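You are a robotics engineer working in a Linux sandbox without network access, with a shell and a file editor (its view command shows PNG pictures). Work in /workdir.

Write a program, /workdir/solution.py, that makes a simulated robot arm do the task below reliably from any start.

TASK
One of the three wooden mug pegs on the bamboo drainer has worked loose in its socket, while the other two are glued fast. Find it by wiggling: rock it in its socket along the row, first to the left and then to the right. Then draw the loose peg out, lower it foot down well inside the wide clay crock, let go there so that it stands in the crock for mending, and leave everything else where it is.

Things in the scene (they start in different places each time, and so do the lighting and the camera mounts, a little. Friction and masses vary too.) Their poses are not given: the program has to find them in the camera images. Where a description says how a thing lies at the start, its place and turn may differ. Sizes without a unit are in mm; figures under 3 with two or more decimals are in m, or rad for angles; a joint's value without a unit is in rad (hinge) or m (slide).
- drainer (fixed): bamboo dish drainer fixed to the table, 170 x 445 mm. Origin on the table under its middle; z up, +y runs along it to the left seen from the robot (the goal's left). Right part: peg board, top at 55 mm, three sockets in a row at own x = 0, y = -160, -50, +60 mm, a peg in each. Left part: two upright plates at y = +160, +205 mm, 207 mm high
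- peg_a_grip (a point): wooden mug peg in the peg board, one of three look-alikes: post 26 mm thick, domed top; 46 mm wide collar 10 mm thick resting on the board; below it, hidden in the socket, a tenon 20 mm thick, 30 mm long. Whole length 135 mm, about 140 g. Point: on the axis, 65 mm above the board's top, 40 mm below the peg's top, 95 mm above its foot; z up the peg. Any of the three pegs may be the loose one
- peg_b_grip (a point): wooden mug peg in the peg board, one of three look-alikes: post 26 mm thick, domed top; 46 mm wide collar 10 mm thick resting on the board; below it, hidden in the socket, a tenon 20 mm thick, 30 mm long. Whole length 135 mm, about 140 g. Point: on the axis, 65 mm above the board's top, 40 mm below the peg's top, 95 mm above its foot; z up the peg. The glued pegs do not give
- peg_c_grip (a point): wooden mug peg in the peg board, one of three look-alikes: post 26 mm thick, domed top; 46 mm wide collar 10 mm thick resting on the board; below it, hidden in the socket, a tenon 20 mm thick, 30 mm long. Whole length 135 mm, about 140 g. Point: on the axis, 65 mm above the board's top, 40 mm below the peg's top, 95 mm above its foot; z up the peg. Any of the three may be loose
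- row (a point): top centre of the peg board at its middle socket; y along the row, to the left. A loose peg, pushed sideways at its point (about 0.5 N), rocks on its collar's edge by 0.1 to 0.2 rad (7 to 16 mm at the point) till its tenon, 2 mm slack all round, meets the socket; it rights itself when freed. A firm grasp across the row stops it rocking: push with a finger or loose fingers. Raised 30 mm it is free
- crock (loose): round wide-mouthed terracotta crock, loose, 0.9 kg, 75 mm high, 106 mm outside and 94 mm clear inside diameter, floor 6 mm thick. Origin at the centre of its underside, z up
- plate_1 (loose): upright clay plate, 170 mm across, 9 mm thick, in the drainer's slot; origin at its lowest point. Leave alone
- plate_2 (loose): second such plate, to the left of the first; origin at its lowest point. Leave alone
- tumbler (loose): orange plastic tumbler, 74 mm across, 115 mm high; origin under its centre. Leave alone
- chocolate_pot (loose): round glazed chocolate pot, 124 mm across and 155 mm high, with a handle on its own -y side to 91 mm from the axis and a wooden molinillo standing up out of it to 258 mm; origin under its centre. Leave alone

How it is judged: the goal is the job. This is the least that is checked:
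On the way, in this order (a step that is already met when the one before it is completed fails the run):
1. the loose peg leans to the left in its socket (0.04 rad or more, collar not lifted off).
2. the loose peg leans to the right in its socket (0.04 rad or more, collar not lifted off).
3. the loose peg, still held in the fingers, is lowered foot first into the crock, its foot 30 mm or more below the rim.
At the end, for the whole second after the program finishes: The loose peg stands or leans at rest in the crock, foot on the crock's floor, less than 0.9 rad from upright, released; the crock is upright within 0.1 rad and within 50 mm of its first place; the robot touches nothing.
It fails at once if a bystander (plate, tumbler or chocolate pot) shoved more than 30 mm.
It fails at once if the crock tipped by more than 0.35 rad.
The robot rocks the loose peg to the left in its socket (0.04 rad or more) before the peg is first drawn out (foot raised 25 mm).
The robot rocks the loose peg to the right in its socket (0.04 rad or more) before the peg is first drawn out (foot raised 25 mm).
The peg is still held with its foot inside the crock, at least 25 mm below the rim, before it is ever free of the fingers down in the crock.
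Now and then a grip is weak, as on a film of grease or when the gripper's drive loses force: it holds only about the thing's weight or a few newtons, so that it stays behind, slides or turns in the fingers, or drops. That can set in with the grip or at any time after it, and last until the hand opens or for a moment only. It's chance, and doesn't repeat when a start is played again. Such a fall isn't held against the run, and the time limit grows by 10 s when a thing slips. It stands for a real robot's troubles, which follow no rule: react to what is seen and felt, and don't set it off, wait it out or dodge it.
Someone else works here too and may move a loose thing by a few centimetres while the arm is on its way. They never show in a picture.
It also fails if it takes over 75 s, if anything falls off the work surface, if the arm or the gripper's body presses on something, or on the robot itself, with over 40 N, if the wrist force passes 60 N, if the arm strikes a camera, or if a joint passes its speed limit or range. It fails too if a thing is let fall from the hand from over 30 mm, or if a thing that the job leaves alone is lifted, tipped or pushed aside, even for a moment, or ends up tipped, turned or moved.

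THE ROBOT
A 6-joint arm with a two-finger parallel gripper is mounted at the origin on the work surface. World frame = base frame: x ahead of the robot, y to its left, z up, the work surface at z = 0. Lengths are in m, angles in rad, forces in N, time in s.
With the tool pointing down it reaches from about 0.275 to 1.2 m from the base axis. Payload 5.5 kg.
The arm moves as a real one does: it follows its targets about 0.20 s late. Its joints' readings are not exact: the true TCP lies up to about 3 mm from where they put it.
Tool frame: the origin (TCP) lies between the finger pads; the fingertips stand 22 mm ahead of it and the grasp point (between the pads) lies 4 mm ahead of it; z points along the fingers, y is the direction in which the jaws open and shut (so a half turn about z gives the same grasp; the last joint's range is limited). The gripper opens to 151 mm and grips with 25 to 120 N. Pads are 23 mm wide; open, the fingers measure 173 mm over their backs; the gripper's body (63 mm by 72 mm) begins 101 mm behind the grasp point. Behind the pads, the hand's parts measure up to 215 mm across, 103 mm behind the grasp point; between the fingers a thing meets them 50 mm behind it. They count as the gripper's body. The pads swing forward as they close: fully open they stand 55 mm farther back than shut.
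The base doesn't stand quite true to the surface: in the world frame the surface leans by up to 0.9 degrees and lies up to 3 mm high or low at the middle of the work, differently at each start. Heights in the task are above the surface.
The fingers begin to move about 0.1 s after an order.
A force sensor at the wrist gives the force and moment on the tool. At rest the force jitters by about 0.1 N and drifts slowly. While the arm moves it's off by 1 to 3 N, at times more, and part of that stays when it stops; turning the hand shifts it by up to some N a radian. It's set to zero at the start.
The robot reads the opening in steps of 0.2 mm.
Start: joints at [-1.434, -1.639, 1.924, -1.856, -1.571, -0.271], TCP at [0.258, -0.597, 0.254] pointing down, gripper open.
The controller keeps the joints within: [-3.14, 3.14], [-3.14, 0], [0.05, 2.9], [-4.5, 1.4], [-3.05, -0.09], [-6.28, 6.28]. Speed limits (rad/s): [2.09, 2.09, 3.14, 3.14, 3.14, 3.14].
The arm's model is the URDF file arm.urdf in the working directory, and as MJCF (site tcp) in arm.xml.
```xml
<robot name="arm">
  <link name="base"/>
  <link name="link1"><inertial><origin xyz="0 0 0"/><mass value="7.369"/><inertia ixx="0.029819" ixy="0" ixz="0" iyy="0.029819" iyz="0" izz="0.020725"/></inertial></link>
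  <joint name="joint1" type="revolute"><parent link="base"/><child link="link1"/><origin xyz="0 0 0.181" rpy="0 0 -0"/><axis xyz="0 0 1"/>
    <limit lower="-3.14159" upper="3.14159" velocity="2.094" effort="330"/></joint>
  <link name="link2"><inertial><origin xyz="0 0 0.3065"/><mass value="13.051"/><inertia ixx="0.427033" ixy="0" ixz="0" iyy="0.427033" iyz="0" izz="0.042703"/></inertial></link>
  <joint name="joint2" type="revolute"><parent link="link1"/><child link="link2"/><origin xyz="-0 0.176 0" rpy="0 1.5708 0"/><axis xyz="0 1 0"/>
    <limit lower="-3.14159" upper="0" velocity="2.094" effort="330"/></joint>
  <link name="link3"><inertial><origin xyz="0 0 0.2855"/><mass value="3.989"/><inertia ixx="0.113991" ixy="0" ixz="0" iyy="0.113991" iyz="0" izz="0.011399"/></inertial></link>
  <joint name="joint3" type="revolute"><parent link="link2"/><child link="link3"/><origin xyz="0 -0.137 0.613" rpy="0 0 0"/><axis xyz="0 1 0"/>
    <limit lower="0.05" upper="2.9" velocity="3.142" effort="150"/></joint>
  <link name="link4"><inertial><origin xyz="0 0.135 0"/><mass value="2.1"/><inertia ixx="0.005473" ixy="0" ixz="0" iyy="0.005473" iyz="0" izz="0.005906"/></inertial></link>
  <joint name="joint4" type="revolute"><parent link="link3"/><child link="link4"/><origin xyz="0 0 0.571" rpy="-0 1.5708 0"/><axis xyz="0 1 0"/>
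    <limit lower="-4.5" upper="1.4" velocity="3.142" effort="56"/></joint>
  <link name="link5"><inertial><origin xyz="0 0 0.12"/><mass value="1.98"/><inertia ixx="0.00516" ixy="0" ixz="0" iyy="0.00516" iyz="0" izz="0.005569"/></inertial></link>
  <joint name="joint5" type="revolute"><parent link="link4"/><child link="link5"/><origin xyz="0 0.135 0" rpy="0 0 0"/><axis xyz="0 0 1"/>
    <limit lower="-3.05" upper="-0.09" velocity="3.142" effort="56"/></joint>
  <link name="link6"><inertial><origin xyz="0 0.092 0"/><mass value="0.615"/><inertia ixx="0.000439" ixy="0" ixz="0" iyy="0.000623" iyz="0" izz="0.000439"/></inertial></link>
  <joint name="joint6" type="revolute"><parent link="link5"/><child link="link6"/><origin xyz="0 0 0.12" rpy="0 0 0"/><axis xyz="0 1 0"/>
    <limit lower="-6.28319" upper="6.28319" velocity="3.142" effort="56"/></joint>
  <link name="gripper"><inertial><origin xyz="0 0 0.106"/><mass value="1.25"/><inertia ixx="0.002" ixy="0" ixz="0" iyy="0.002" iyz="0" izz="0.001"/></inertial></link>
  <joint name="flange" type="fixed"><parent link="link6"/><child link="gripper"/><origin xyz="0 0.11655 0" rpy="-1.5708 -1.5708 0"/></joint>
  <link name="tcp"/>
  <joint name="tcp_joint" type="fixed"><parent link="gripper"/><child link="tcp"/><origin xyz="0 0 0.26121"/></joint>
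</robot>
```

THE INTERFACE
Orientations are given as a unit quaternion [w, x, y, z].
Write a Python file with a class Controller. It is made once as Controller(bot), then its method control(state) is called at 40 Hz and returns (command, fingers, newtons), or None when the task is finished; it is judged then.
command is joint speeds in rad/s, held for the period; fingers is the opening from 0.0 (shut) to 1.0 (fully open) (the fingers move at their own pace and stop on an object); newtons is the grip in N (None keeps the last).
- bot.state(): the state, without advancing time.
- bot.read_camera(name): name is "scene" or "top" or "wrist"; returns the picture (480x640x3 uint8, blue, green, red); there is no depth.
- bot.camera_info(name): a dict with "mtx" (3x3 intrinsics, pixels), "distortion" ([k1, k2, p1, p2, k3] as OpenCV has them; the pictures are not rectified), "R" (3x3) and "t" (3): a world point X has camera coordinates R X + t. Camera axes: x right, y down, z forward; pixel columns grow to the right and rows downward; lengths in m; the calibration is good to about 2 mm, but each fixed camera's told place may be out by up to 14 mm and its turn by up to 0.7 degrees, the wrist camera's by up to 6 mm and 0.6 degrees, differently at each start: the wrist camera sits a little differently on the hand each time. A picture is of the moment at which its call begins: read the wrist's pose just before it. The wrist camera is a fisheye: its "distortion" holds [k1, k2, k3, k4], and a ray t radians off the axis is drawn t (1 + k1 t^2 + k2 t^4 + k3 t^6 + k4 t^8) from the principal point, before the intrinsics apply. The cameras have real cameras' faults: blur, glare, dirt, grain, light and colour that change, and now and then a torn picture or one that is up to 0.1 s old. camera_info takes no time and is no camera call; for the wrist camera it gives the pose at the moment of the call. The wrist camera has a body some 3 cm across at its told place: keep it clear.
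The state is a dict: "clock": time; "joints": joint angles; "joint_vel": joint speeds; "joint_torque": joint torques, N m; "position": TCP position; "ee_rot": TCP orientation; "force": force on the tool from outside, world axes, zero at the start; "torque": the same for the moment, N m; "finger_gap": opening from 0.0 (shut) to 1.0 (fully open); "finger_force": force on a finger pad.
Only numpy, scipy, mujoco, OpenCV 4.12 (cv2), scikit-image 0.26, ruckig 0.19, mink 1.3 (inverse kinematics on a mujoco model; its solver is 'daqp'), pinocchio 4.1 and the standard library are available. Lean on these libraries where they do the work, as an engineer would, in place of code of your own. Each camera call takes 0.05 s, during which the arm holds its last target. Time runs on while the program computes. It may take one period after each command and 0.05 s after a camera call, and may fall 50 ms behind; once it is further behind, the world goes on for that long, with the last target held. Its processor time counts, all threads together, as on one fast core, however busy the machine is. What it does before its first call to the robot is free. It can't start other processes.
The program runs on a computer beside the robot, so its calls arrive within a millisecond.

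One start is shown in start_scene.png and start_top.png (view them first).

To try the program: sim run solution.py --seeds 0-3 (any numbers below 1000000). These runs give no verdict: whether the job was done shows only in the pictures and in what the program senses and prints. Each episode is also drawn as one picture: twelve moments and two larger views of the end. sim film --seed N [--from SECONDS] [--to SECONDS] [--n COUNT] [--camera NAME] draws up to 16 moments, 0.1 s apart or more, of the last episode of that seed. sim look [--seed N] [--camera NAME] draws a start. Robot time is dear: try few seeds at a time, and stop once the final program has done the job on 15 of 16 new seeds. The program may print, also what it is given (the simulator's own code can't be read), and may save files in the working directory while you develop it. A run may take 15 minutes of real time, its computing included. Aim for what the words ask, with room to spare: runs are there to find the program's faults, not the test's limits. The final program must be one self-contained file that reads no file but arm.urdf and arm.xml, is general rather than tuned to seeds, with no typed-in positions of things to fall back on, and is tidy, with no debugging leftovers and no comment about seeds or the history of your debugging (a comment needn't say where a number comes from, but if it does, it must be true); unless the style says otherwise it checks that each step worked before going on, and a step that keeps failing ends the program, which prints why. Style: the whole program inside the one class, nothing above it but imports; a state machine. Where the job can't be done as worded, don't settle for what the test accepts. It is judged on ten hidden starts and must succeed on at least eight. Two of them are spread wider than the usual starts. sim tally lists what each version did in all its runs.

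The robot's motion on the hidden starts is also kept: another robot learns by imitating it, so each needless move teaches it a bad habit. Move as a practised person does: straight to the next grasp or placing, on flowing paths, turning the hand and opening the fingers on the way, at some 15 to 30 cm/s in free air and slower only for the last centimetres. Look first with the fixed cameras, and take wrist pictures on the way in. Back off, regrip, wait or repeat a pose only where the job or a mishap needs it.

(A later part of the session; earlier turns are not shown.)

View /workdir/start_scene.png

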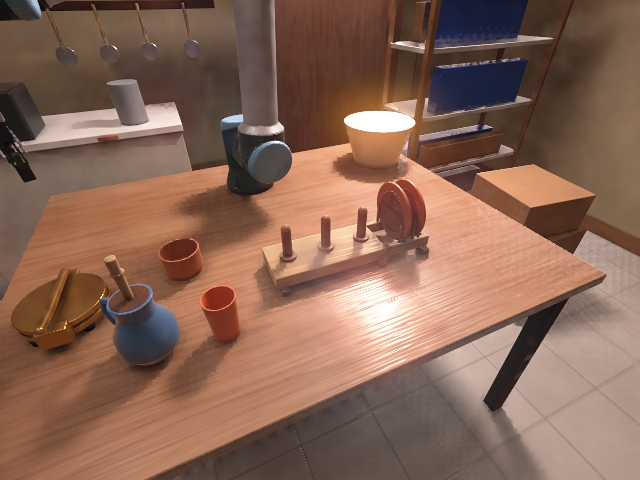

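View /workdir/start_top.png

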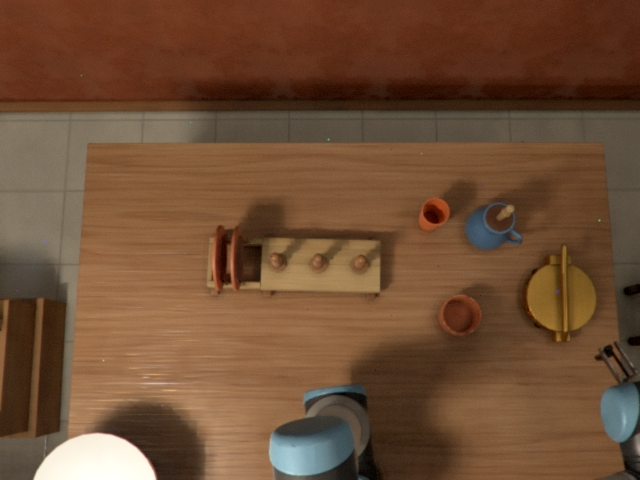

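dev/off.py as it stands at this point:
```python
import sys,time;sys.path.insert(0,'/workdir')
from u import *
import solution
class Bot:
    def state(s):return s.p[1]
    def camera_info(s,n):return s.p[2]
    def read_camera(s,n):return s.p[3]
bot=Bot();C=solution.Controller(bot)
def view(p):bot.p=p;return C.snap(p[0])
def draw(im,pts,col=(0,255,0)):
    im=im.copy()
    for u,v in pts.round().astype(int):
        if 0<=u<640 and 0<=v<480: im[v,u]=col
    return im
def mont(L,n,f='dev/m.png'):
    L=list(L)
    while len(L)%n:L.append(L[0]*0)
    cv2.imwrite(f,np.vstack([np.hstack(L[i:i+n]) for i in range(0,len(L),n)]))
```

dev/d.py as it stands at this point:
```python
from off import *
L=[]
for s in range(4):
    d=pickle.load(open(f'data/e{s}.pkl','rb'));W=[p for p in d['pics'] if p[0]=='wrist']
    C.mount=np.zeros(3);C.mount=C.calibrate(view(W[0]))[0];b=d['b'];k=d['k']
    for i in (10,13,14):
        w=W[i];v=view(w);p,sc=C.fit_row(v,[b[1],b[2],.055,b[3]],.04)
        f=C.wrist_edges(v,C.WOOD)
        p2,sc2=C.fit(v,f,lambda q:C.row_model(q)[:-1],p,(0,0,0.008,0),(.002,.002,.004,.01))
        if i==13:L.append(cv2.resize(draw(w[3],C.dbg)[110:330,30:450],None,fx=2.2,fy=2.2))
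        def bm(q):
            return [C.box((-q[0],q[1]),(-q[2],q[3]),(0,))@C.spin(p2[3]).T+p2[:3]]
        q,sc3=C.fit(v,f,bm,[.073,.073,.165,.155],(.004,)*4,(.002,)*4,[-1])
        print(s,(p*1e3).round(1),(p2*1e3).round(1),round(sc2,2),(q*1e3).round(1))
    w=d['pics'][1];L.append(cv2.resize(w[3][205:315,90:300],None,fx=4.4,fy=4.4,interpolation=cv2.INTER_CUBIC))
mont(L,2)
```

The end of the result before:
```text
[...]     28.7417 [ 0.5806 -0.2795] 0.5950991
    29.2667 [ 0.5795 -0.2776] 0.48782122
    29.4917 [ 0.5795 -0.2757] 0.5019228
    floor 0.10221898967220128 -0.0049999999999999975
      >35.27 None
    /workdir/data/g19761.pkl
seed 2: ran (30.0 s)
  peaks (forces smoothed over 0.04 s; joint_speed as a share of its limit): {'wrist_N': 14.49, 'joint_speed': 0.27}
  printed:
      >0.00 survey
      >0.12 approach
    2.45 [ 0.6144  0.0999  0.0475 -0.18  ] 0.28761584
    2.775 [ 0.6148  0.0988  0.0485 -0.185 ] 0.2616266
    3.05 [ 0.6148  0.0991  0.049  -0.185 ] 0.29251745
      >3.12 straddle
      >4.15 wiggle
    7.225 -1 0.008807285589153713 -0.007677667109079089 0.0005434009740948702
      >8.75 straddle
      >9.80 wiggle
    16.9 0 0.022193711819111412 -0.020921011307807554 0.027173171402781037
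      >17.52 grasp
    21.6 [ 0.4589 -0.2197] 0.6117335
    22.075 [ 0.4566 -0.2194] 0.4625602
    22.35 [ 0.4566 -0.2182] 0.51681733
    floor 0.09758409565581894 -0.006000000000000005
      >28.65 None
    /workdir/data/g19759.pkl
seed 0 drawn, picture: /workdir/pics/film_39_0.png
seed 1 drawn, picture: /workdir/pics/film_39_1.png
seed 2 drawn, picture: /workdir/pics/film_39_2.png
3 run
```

```bash
cd /workdir; cat > dev/d.py <<'E'
from off import *
d=pickle.load(open('data/r2.pkl','rb'));a=d['row'][3];Rr=C.spin(a)
for k,(st,p,name) in enumerate(d['log']):
    t=st['clock']
    if 4.9<t<5.7 or 12<t<12.7 or (17.5<t<21 and k%3==0) or (25.3<t<27.5 and k%2==0) or (9.8<t<12 and k%6==0):
        print('%.3f'%t,name,((p[:3]-d['row'][:3])@Rr*1e3).round(1),((st['position']-d['row'][:3])@Rr*1e3).round(1),(st['force']@Rr).round(1),(st['torque']@Rr).round(3),round(st['finger_gap']*151,1),round(st['finger_force'],2))
W=[p[3] for p in d['pics'] if p[0]=='wrist']
mont(W[4:16]+W[-1:],4)
E
python dev/d.py
```

View /workdir/dev/m.png

View /workdir/pics/film_39_1.png

```text
4.925 wiggle [   0.  -102.3   80. ] [   0.  -104.5   80. ] [ 0.1 -0.1  0.1] [-0.015  0.013  0.003] 41.9 0.0
4.950 wiggle [   0. -102.   80.] [   0.  -104.2   80. ] [0.2 0.  0. ] [ 0.002  0.01  -0.003] 41.9 0.0
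4.975 wiggle [   0.  -101.8   80. ] [   0.  -103.9   80. ] [ 0.1 -0.2 -0.1] [-0.01   0.015 -0.005] 41.9 0.0
5.000 wiggle [   0.  -101.5   80. ] [   0.  -103.7   80. ] [ 0.1  0.  -0.3] [-0.01   0.008  0.008] 41.9 0.0
5.025 wiggle [   0.  -101.3   80. ] [   0.  -103.5   80. ] [ 0.2 -0.  -0.1] [-0.003  0.002  0.006] 41.9 0.0
5.050 wiggle [   0. -101.   80.] [   0.  -103.2   80. ] [-0.   0.1  0. ] [-0.007  0.007  0.003] 41.9 0.0
5.075 wiggle [   0.  -100.8   80. ] [   0.  -102.9   80. ] [ 0.2  0.1 -0.1] [-0.01   0.002  0.008] 41.9 0.0
5.100 wiggle [   0.  -100.5   80. ] [   0.  -102.7   80. ] [ 0.4 -0.1 -0.2] [0.008 0.018 0.011] 41.9 0.0
5.125 wiggle [   0.  -100.3   80. ] [   0.  -102.5   80. ] [ 0.3 -0.2 -0.1] [-0.002  0.008  0.006] 41.9 0.0
5.150 wiggle [   0. -100.   80.] [   0.  -102.2   80. ] [ 0.  -0.2  0. ] [-0.002  0.02   0.007] 41.9 0.0
5.175 wiggle [  0.  -99.8  80. ] [   0.  -101.9   80. ] [ 0.1 -0.  -0. ] [-0.005  0.009  0.008] 41.9 0.0
5.200 wiggle [  0.  -99.5  80. ] [   0.  -101.7   80. ] [ 0.1  0.  -0.1] [-0.006  0.02  -0.001] 41.9 0.0
5.225 wiggle [  0.  -99.3  80. ] [   0.  -101.5   80. ] [ 0.  -0.6 -0. ] [-0.288  0.01   0.006] 41.9 0.5
5.250 wiggle [  0. -99.  80.] [   0.  -101.3   80. ] [-0.1 -4.3  0. ] [-1.564  0.048 -0.007] 41.9 2.17
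5.275 wiggle [   0.  -101.2   80. ] [   0.  -101.2   80. ] [-0.1 -6.6 -0.2] [-2.35   0.066 -0.021] 41.9 3.25
5.350 wiggle [   0.  -101.4   80. ] [   0. -101.   80.] [ -0.3 -12.9  -0.8] [-4.665  0.114 -0.05 ] 42.1 6.44
5.375 wiggle [   0.  -101.7   80. ] [   0.  -100.9   80. ] [ -0.4 -14.4  -1. ] [-5.276  0.129 -0.051] 42.1 7.28
5.400 wiggle [   0.  -101.9   80. ] [   0.  -100.9   80. ] [ -0.3 -14.4  -1.2] [-5.313  0.096 -0.037] 42.1 7.39
5.425 wiggle [   0.  -102.2   80. ] [   0.  -101.1   80. ] [ -0.3 -12.5  -1.1] [-4.558  0.088 -0.043] 42.1 6.3
5.450 wiggle [   0.  -102.4   80. ] [   0.1 -101.1   80. ] [ -0.2 -10.6  -0.9] [-3.825  0.058 -0.03 ] 42.1 5.31
5.475 wiggle [   0.  -102.7   80. ] [   0.1 -101.2   80. ] [-0.1 -8.3 -0.7] [-2.975  0.073 -0.039] 42.1 4.11
5.500 wiggle [   0.  -102.9   80. ] [   0.1 -101.3   80. ] [-0.4 -5.9 -0.5] [-2.106  0.054 -0.015] 42.1 2.92
5.525 wiggle [   0.  -103.2   80. ] [   0.1 -101.4   80. ] [-0.4 -3.6 -0.3] [-1.267  0.037 -0.005] 41.9 1.78
5.550 wiggle [   0.  -103.4   80. ] [   0.  -101.5   80. ] [-0.2 -1.6 -0.1] [-0.562  0.02  -0.005] 41.9 0.76
5.575 wiggle [   0.  -103.7   80. ] [   0.1 -101.6   80. ] [-0.3  0.1  0.2] [-0.013  0.016 -0.006] 41.9 0.06
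5.600 wiggle [   0.  -103.9   80. ] [   0.  -101.8   80. ] [-0.2  0.3  0.2] [ 0.018  0.009 -0.003] 41.9 0.0
5.625 wiggle [   0.  -104.2   80. ] [   0. -102.   80.] [-0.1  0.1  0.3] [ 0.011  0.015 -0.003] 41.9 0.0
5.650 wiggle [   0.  -104.4   80. ] [   0.  -102.2   80. ] [-0.1  0.1  0. ] [ 0.004  0.006 -0.001] 41.9 0.0
5.675 wiggle [   0.  -104.7   80. ] [   0.1 -102.5   80. ] [ 0.  -0.1  0.1] [-0.006  0.005  0.004] 41.9 0.0
9.950 wiggle [ 0.   1.5 80. ] [-0.   0.1 80.2] [-0.1 -0.1 -0.2] [-0.027  0.013  0.003] 41.9 0.0
10.100 wiggle [ 0.  3. 80.] [ 0.  1. 80.] [ 0.1 -0.1 -0.2] [-0.012  0.007 -0.004] 41.9 0.0
10.250 wiggle [ 0.   4.5 80. ] [ 0.   2.3 80. ] [ 0.1 -0.4 -0.1] [-0.006 -0.001 -0.001] 41.9 0.0
10.400 wiggle [ 0.  6. 80.] [ 0.   3.8 80. ] [-0.1 -0.1 -0.1] [0.001 0.019 0.006] 41.9 0.0
10.550 wiggle [ 0.   7.5 80. ] [ 0.   5.3 80. ] [ 0.  -0.  -0.2] [0.004 0.007 0.005] 41.9 0.0
10.700 wiggle [ 0.  9. 80.] [ 0.   6.8 80. ] [ 0.2  0.3 -0. ] [ 0.004 -0.     0.016] 41.9 0.0
10.850 wiggle [ 0.  10.5 80. ] [ 0.   8.3 80. ] [ 0.1 -0.3  0. ] [-0.007  0.014  0.001] 41.9 0.0
11.000 wiggle [ 0. 12. 80.] [ 0.1  9.8 80. ] [ 0.2 -1.1  0.5] [-0.332  0.024  0.005] 41.9 0.41
11.150 wiggle [ 0.  13.5 80. ] [ 0.1 11.2 80.1] [ 0.  -1.   0.6] [-0.393  0.02   0.003] 41.9 0.47
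11.300 wiggle [ 0. 15. 80.] [ 0.1 12.7 80.1] [-0.1 -1.   1. ] [-0.376  0.011 -0.   ] 41.9 0.47
11.450 wiggle [ 0.  16.5 80. ] [ 0.1 14.2 80.1] [-0.1 -1.7  1.7] [-0.655  0.029 -0.001] 41.9 0.84
11.600 wiggle [ 0. 18. 80.] [ 0.1 15.7 80.1] [-0.1 -1.6  1.4] [-0.607  0.018 -0.002] 41.9 0.81
11.750 wiggle [ 0.  19.5 80. ] [ 0.1 17.2 80.1] [ 0.1 -1.5  1.7] [-0.644  0.021  0.   ] 41.9 0.87
11.900 wiggle [ 0. 21. 80.] [ 0.1 18.7 80.1] [ 0.1 -1.9  2.1] [-0.723  0.022 -0.003] 41.9 0.96
12.025 wiggle [ 0.  22.2 80. ] [ 0.2 19.9 80.2] [ 0.2 -1.9  2. ] [-0.765  0.023 -0.001] 41.9 1.03
12.050 wiggle [ 0.  22.5 80. ] [ 0.2 20.2 80.2] [ 0.3 -1.7  2. ] [-0.679  0.017 -0.005] 41.9 0.94
12.075 wiggle [ 0.  22.7 80. ] [ 0.2 20.4 80.2] [ 0.3 -1.8  1.9] [-0.725  0.008  0.003] 41.9 0.98
12.100 wiggle [ 0. 23. 80.] [ 0.2 20.7 80.2] [ 0.1 -2.2  2.3] [-0.91   0.025  0.002] 41.9 1.26
12.125 wiggle [ 0.  23.2 80. ] [ 0.2 20.9 80.2] [ 0.2 -2.6  2.7] [-1.066  0.03  -0.007] 41.9 1.47
12.150 wiggle [ 0.  23.5 80. ] [ 0.2 21.1 80.2] [ 0.2 -2.7  3.3] [-1.204  0.028 -0.009] 41.9 1.68
12.175 wiggle [ 0.  23.7 80. ] [ 0.3 21.3 80.2] [ 0.1 -3.1  3.6] [-1.366  0.03  -0.014] 41.9 1.9
12.200 wiggle [ 0. 24. 80.] [ 0.3 21.5 80.3] [ 0.1 -3.8  4.2] [-1.532  0.046 -0.007] 41.9 2.14
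12.225 wiggle [ 0.  24.2 80. ] [ 0.3 21.8 80.3] [ 0.3 -4.3  4.5] [-1.702  0.045 -0.009] 41.9 2.39
12.250 wiggle [ 0.  24.5 80. ] [ 0.4 22.  80.3] [ 0.2 -4.6  4.9] [-1.902  0.056 -0.01 ] 41.9 2.66
12.275 wiggle [ 0.4 22.2 80.4] [ 0.4 22.2 80.4] [ 0.1 -5.3  5.4] [-2.097  0.061 -0.017] 41.9 2.94
12.350 wiggle [ 0.4 22.  80.4] [ 0.5 22.8 80.5] [ 0.  -6.7  6.6] [-2.756  0.089 -0.012] 41.9 3.84
12.375 wiggle [ 0.4 21.7 80.4] [ 0.5 23.  80.5] [-0.1 -7.   6.8] [-2.954  0.103 -0.024] 42.1 4.11
12.400 wiggle [ 0.4 21.5 80.4] [ 0.6 23.1 80.5] [-0.2 -6.6  6.7] [-2.882  0.129 -0.025] 42.1 4.15
12.425 wiggle [ 0.4 21.2 80.4] [ 0.6 23.  80.6] [-0.1 -6.1  5.9] [-2.614  0.114 -0.025] 41.9 3.67
12.450 wiggle [ 0.4 21.  80.4] [ 0.6 22.8 80.6] [-0.  -5.4  5.1] [-2.272  0.099 -0.025] 41.9 3.18
12.475 wiggle [ 0.4 20.7 80.4] [ 0.6 22.7 80.6] [-0.1 -4.7  4.6] [-1.887  0.082 -0.019] 41.9 2.66
12.500 wiggle [ 0.4 20.5 80.4] [ 0.6 22.5 80.6] [ 0.1 -4.   3.8] [-1.529  0.065 -0.008] 41.9 2.17
12.525 wiggle [ 0.4 20.2 80.4] [ 0.6 22.3 80.6] [ 0.2 -3.1  3.3] [-1.208  0.054  0.006] 41.9 1.72
12.550 wiggle [ 0.4 20.  80.4] [ 0.6 22.  80.6] [ 0.2 -2.4  2.4] [-0.896  0.028  0.   ] 41.9 1.28
12.575 wiggle [ 0.4 19.7 80.4] [ 0.6 21.8 80.6] [ 0.2 -1.6  1.6] [-0.65   0.017 -0.006] 41.9 0.9
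12.600 wiggle [ 0.4 19.5 80.4] [ 0.6 21.6 80.6] [-0.  -1.3  0.9] [-0.42  -0.003 -0.005] 41.9 0.59
12.625 wiggle [ 0.4 19.2 80.4] [ 0.5 21.4 80.5] [-0.  -1.1  0.9] [-0.351  0.012 -0.004] 41.9 0.47
12.650 wiggle [ 0.4 19.  80.4] [ 0.5 21.1 80.5] [ 0.1 -0.8  0.7] [-0.256 -0.002  0.   ] 41.9 0.36
12.675 wiggle [ 0.4 18.7 80.4] [ 0.5 20.9 80.5] [ 0.  -0.7  0.4] [-0.2    0.003 -0.016] 41.9 0.26
17.550 grasp [-0.1  0.6 79.7] [ 0.2 -6.8 80.2] [0.1 0.1 0.1] [ 0.001  0.003 -0.   ] 41.9 0.0
17.625 grasp [-0.1  0.6 76.7] [ 0.1 -3.9 80.1] [ 0.2 -0.1  0.4] [0.045 0.008 0.013] 41.9 0.0
17.700 grasp [-0.   0.6 72.2] [ 0.1 -1.7 79.7] [0.1 0.1 0.3] [0.058 0.011 0.001] 41.9 0.0
17.775 grasp [-0.   0.6 67.8] [ 0.2 -0.5 78.1] [-0.2  0.   0.3] [ 0.045  0.001 -0.009] 41.9 0.0
17.850 grasp [-0.   0.6 65.1] [ 0.1  0.1 75. ] [-0.2  0.2  0.6] [ 0.012  0.01  -0.002] 41.9 0.0
17.925 grasp [-0.   0.6 65. ] [ 0.1  0.4 71.3] [-0.2 -0.1 -0.2] [ 0.002 -0.001 -0.002] 41.9 0.0
18.000 grasp [-0.   0.6 65. ] [-0.1  0.5 68.2] [ 0.  -0.  -0.3] [-0.003  0.007  0.001] 41.9 0.0
18.075 grasp [-0.   0.6 65. ] [-0.1  0.6 66.5] [0.1 0.1 0.1] [-0.008  0.016  0.001] 41.9 0.0
18.150 grasp [-0.   0.6 65. ] [-0.1  0.6 65.7] [ 0.1  0.1 -0.1] [ 0.    -0.001  0.007] 41.9 0.0
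18.225 grasp [-0.   0.6 65. ] [-0.   0.6 65.3] [0.2 0.1 0.3] [-0.016  0.003  0.004] 41.9 0.0
18.300 grasp [-0.   0.6 65. ] [-0.   0.6 65.1] [0.1 0.2 0.3] [-0.009  0.002  0.   ] 31.7 0.0
18.375 grasp [-0.   0.6 65. ] [ 0.2  0.5 65.3] [-1.9 -1.1  4.9] [-0.539  0.819  0.027] 24.4 39.4
18.450 grasp [-0.   0.6 65. ] [ 0.2  0.5 65.3] [-1.8 -1.4  5.4] [-0.612  0.745  0.007] 24.4 39.43
18.525 grasp [-0.   0.6 65. ] [ 0.2  0.5 65.3] [-1.9 -1.4  5.4] [-0.624  0.757  0.027] 24.4 39.43
18.600 grasp [-0.   0.6 65. ] [ 0.2  0.5 65.3] [-1.9 -1.4  5.4] [-0.618  0.781  0.016] 24.4 39.43
18.675 grasp [-0.   0.6 65. ] [ 0.2  0.5 65.3] [-1.9 -1.5  5.5] [-0.619  0.78   0.024] 24.4 39.43
18.750 grasp [-0.   0.6 65. ] [ 0.2  0.5 65.3] [-1.9 -1.5  5.5] [-0.617  0.79   0.017] 24.4 39.43
18.825 grasp [-0.   0.6 65. ] [ 0.2  0.5 65.3] [-1.9 -1.5  5.5] [-0.618  0.768  0.022] 24.4 39.43
18.900 grasp [-0.   0.6 65. ] [ 0.2  0.5 65.3] [-1.9 -1.4  5.5] [-0.633  0.787  0.018] 24.4 39.43
19.025 grasp [-0.   0.6 65.8] [ 0.2  0.5 65.3] [-2.  -1.5  5.6] [-0.615  0.792  0.   ] 24.4 39.43
19.100 grasp [-0.   0.6 69.8] [ 0.2  0.5 65.3] [-1.4 -1.2  3.9] [-0.554  0.599  0.021] 24.4 39.45
19.175 grasp [-0.   0.6 74.3] [-0.1  0.6 65.8] [-0.3  0.4 -1.9] [-0.004  0.021  0.003] 24.2 39.84
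19.250 grasp [-0.   0.6 78.8] [-0.3  0.6 67.8] [-0.1 -0.1 -1.6] [0.003 0.028 0.013] 24.2 39.85
19.325 grasp [-0.   0.6 83.3] [-0.2  0.6 71.1] [ 0.   0.1 -1.5] [-0.005  0.005 -0.002] 24.2 39.85
19.400 grasp [-0.   0.6 87.8] [-0.1  0.6 75.1] [-0.1  0.  -1.7] [0.008 0.008 0.001] 24.2 39.85
19.475 grasp [-0.   0.6 92.3] [-0.1  0.6 79.4] [-0.1  0.1 -1.5] [-0.002  0.009  0.002] 24.2 39.85
19.550 grasp [-0.   0.6 96.8] [-0.1  0.6 83.7] [ 0.   0.1 -1.7] [ 0.008  0.005 -0.005] 24.2 39.85
19.625 grasp [ -0.    0.6 101.3] [-0.1  0.6 88.2] [ 0.1 -0.3 -1.7] [0.01  0.004 0.   ] 24.2 39.85
19.750 grasp [ -0.    0.6 105.1] [-0.1  0.6 95.6] [-0.2  0.  -1. ] [ 0.004  0.025 -0.   ] 24.2 39.85
19.825 grasp [ -0.    0.6 110.1] [ 0.   0.6 99.3] [ 0.1  0.1 -1.2] [0.009 0.007 0.001] 24.2 39.85
19.900 grasp [ -0.    0.6 119.8] [ -0.1   0.6 102.5] [-0.5  0.3 -1.9] [0.024 0.002 0.005] 24.2 39.85
19.975 grasp [ -0.    0.6 134.6] [ -0.2   0.6 106.8] [ 0.  -0.2 -2.6] [0.011 0.014 0.013] 24.2 39.85
20.050 grasp [ -0.    0.6 152.9] [ -0.3   0.6 113.9] [-0.3 -0.  -2.6] [ 0.01   0.006 -0.005] 24.2 39.86
20.125 grasp [ -0.    0.6 171.6] [ -0.3   0.6 124.9] [ 0.  -0.  -2.9] [0.004 0.017 0.008] 24.2 39.86
20.200 grasp [ -0.    0.6 190.4] [ -0.1   0.6 139.6] [ 0.1  1.  -2.3] [ 0.002  0.002 -0.004] 24.2 39.86
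20.275 grasp [  0.    0.6 207.5] [  0.2   0.6 156.4] [ 0.3  0.4 -2.1] [ 0.009 -0.002 -0.001] 24.2 39.86
20.400 grasp [ -0.2   0.3 220. ] [  0.5   0.7 185.9] [ 0.7  0.2 -0.1] [0.015 0.024 0.012] 24.2 39.85
20.475 grasp [ -2.9  -3.6 227.4] [  0.7   0.7 199.8] [ 0.5  0.6 -0.3] [ 0.029 -0.019  0.007] 24.2 39.86
20.550 grasp [ -7.9 -13.1 229.9] [  0.1   0.1 210.4] [ 0.5  0.9 -1. ] [ 0.141 -0.063  0.005] 24.2 39.86
20.625 grasp [-12.3 -27.7 230. ] [ -1.6  -2.4 219.1] [ 0.2  1.8 -0.6] [ 0.253 -0.109  0.002] 24.2 39.86
20.700 grasp [-16.  -45.4 230. ] [ -4.7  -8.6 224.7] [ 0.6  2.7 -0.7] [ 0.302 -0.036  0.   ] 24.2 39.86
20.775 grasp [-19.7 -63.5 230. ] [ -8.6 -19.2 227.6] [ 0.2  1.9 -0.9] [0.253 0.024 0.009] 24.2 39.86
20.850 grasp [-23.5 -81.5 230. ] [-12.4 -33.3 228.9] [-0.   0.6 -1.2] [0.149 0.01  0.008] 24.2 39.86
20.925 grasp [-27.2 -99.6 230. ] [-16.1 -49.5 229.5] [-0.4  0.4 -0.6] [ 0.057 -0.003 -0.012] 24.2 39.86
25.350 grasp [ -97.  -341.1   52.5] [ -97.1 -341.    54.5] [-0.2 -0.2 -1.7] [-0.002 -0.001 -0.003] 24.2 39.87
25.400 grasp [ -97.  -341.1   52. ] [ -97.1 -341.    54. ] [-0.   0.1 -1.5] [ 0.011  0.007 -0.009] 24.2 39.87
25.450 grasp [ -97.  -341.1   51.5] [ -97.1 -341.    53.5] [-0.2 -0.1 -1.6] [0.013 0.001 0.001] 24.2 39.87
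25.500 grasp [ -97.  -341.1   51. ] [ -97.1 -341.    53. ] [-0.4 -0.  -1.1] [0.013 0.009 0.006] 24.2 39.87
25.550 grasp [ -97.  -341.1   50.5] [ -97.1 -341.    52.5] [-0.2 -0.1 -1.2] [ 0.008  0.016 -0.003] 24.2 39.87
25.600 grasp [ -97.  -341.1   50. ] [ -97.2 -341.    52. ] [-0.1 -0.2 -1. ] [ 0.004 -0.    -0.006] 24.2 39.87
25.650 grasp [ -97.  -341.1   49.5] [ -97.1 -341.    51.5] [-0.1  0.  -1.1] [0.01  0.011 0.   ] 24.2 39.87
25.700 grasp [ -97.  -341.1   49. ] [ -97.1 -341.    51. ] [-0.2 -0.1 -1. ] [ 0.019  0.006 -0.001] 24.2 39.87
25.750 grasp [ -97.  -341.1   48.5] [ -97.1 -341.    50.5] [ 0.  -0.2 -1.1] [ 0.017  0.008 -0.   ] 24.2 39.87
25.800 grasp [ -97.  -341.1   48. ] [ -97.1 -341.    50. ] [-0.1 -0.  -1.2] [ 0.007  0.015 -0.002] 24.2 39.87
25.850 grasp [ -97.  -341.1   47.5] [ -97.1 -341.    49.5] [ 0.  -0.  -1.2] [0.007 0.014 0.003] 24.2 39.87
25.900 grasp [ -97.  -341.1   47. ] [ -97.1 -341.    49. ] [ 0.2 -0.2 -1.3] [ 0.013 -0.     0.004] 24.2 39.87
25.950 grasp [ -97.  -341.1   46.5] [ -97.1 -341.    48.5] [ 0.1 -0.  -1.3] [ 0.004 -0.003  0.016] 24.2 39.87
26.000 grasp [ -97.  -341.1   46. ] [ -97.1 -341.    48. ] [ 0.3  0.  -1.1] [ 0.002  0.011 -0.003] 24.2 39.87
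26.050 grasp [ -97.  -341.1   45.5] [ -97.1 -341.    47.5] [ 0.1  0.2 -1.1] [ 0.009  0.01  -0.002] 24.2 39.87
26.100 grasp [ -97.  -341.1   45. ] [ -97.1 -341.    47. ] [ 0.2 -0.2 -1.1] [0.002 0.008 0.006] 24.2 39.87
26.150 grasp [ -97.  -341.1   44.5] [ -97.1 -341.    46.5] [ 0.1 -0.1 -1.4] [0.015 0.002 0.01 ] 24.2 39.87
26.200 grasp [ -97.  -341.1   44. ] [ -97.1 -341.    46. ] [ 0.1 -0.2 -1.3] [ 0.009 -0.007  0.006] 24.2 39.87
26.250 grasp [ -97.  -341.1   43.5] [ -97.1 -341.    45.5] [-0.1 -0.3 -1.2] [ 0.014  0.016 -0.003] 24.2 39.87
26.300 grasp [ -97.  -341.1   43. ] [ -97.1 -341.    45. ] [-0.1 -0.2 -1.4] [0.008 0.003 0.004] 24.2 39.87
26.350 grasp [ -97.  -341.1   42.5] [ -97.1 -341.    44.5] [ 0.  -0.1 -1.4] [0.016 0.005 0.004] 24.2 39.87
26.400 grasp [ -97.  -341.1   42. ] [ -97.1 -341.    44. ] [-0.2 -0.1 -1.4] [0.008 0.007 0.009] 24.2 39.87
26.450 grasp [ -97.  -341.1   41.5] [ -97.2 -341.    43.5] [-0.1 -0.2 -1.5] [ 0.017 -0.001  0.004] 24.2 39.87
26.500 grasp [ -97.  -341.1   41. ] [ -97.1 -341.    43. ] [-0.1 -0.1 -1.4] [ 0.011 -0.007  0.001] 24.2 39.87
26.550 grasp [ -97.1 -341.    42.6] [ -97.1 -341.    42.6] [-0.8  0.7  6.8] [0.592 0.359 0.003] 24.2 40.77
26.600 grasp [ -97.1 -341.    42.6] [ -96.7 -341.2   42.5] [-2.8  2.6 14.8] [1.434 1.216 0.02 ] 24.2 41.66
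26.650 grasp [ -97.1 -341.    42.6] [ -96.6 -341.3   42.5] [-3.2  2.9 14. ] [1.649 1.44  0.02 ] 24.2 41.66
26.700 grasp [ -97.1 -341.    42.6] [ -96.7 -341.2   42.6] [-2.7  1.9  9.3] [1.115 1.141 0.022] 24.2 41.15
26.750 grasp [ -97.1 -341.    42.6] [ -96.8 -341.2   42.6] [-1.9  1.   6.4] [0.777 0.82  0.02 ] 24.2 40.67
26.800 grasp [ -97.1 -341.    42.6] [ -96.9 -341.1   42.6] [-1.5  0.7  4.6] [0.577 0.611 0.017] 24.2 40.46
26.850 grasp [ -97.1 -341.    42.6] [ -96.9 -341.1   42.6] [-1.1  0.4  3.7] [0.447 0.474 0.009] 24.2 40.34
26.900 grasp [ -97.1 -341.    42.6] [ -97.  -341.1   42.6] [-1.   0.2  3.1] [0.371 0.387 0.013] 24.2 40.27
26.950 grasp [ -97.1 -341.    42.6] [ -97.  -341.1   42.7] [-1.   0.2  2.7] [0.332 0.362 0.   ] 24.2 40.24
27.000 grasp [ -97.1 -341.    42.6] [ -97.1 -341.    42.6] [-0.3 -0.4  0. ] [ 0.005  0.008 -0.005] 30.6 0.0
27.050 grasp [ -97.1 -341.    42.6] [ -97.1 -341.    42.6] [-0.2 -0.5  0.2] [ 0.009  0.013 -0.015] 38.5 0.0
27.100 grasp [ -97.1 -341.    42.6] [ -97.1 -341.    42.6] [-0.2 -0.4  0.3] [ 0.012  0.022 -0.   ] 46.6 0.0
27.150 grasp [ -97.1 -341.    42.6] [ -97.1 -341.    42.6] [-0.2 -0.5  0. ] [ 0.004  0.012 -0.01 ] 49.8 0.0
27.200 grasp [ -97.1 -341.    42.6] [ -97.1 -341.    42.6] [-0.2 -0.5  0. ] [ 0.01  -0.004 -0.007] 50.0 0.0
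27.250 grasp [ -97.1 -341.    42.6] [ -97.1 -341.    42.6] [-0.1 -0.5  0.2] [ 0.007  0.    -0.006] 50.0 0.0
27.300 grasp [ -97.1 -341.    42.6] [ -97.1 -341.    42.6] [-0.1 -0.5  0.1] [0.006 0.002 0.005] 50.0 0.0
27.350 grasp [ -97.1 -341.    42.6] [ -97.1 -341.    42.6] [-0.1 -0.5 -0.1] [ 0.005  0.004 -0.008] 50.0 0.0
27.400 grasp [ -97.1 -341.    42.6] [ -97.1 -341.    42.6] [-0.2 -0.5  0.1] [ 0.004  0.005 -0.005] 50.0 0.0
27.450 grasp [ -97.1 -341.    42.6] [ -97.1 -341.    42.6] [-0.1 -0.4  0.1] [ 0.009  0.008 -0.002] 50.0 0.0
```

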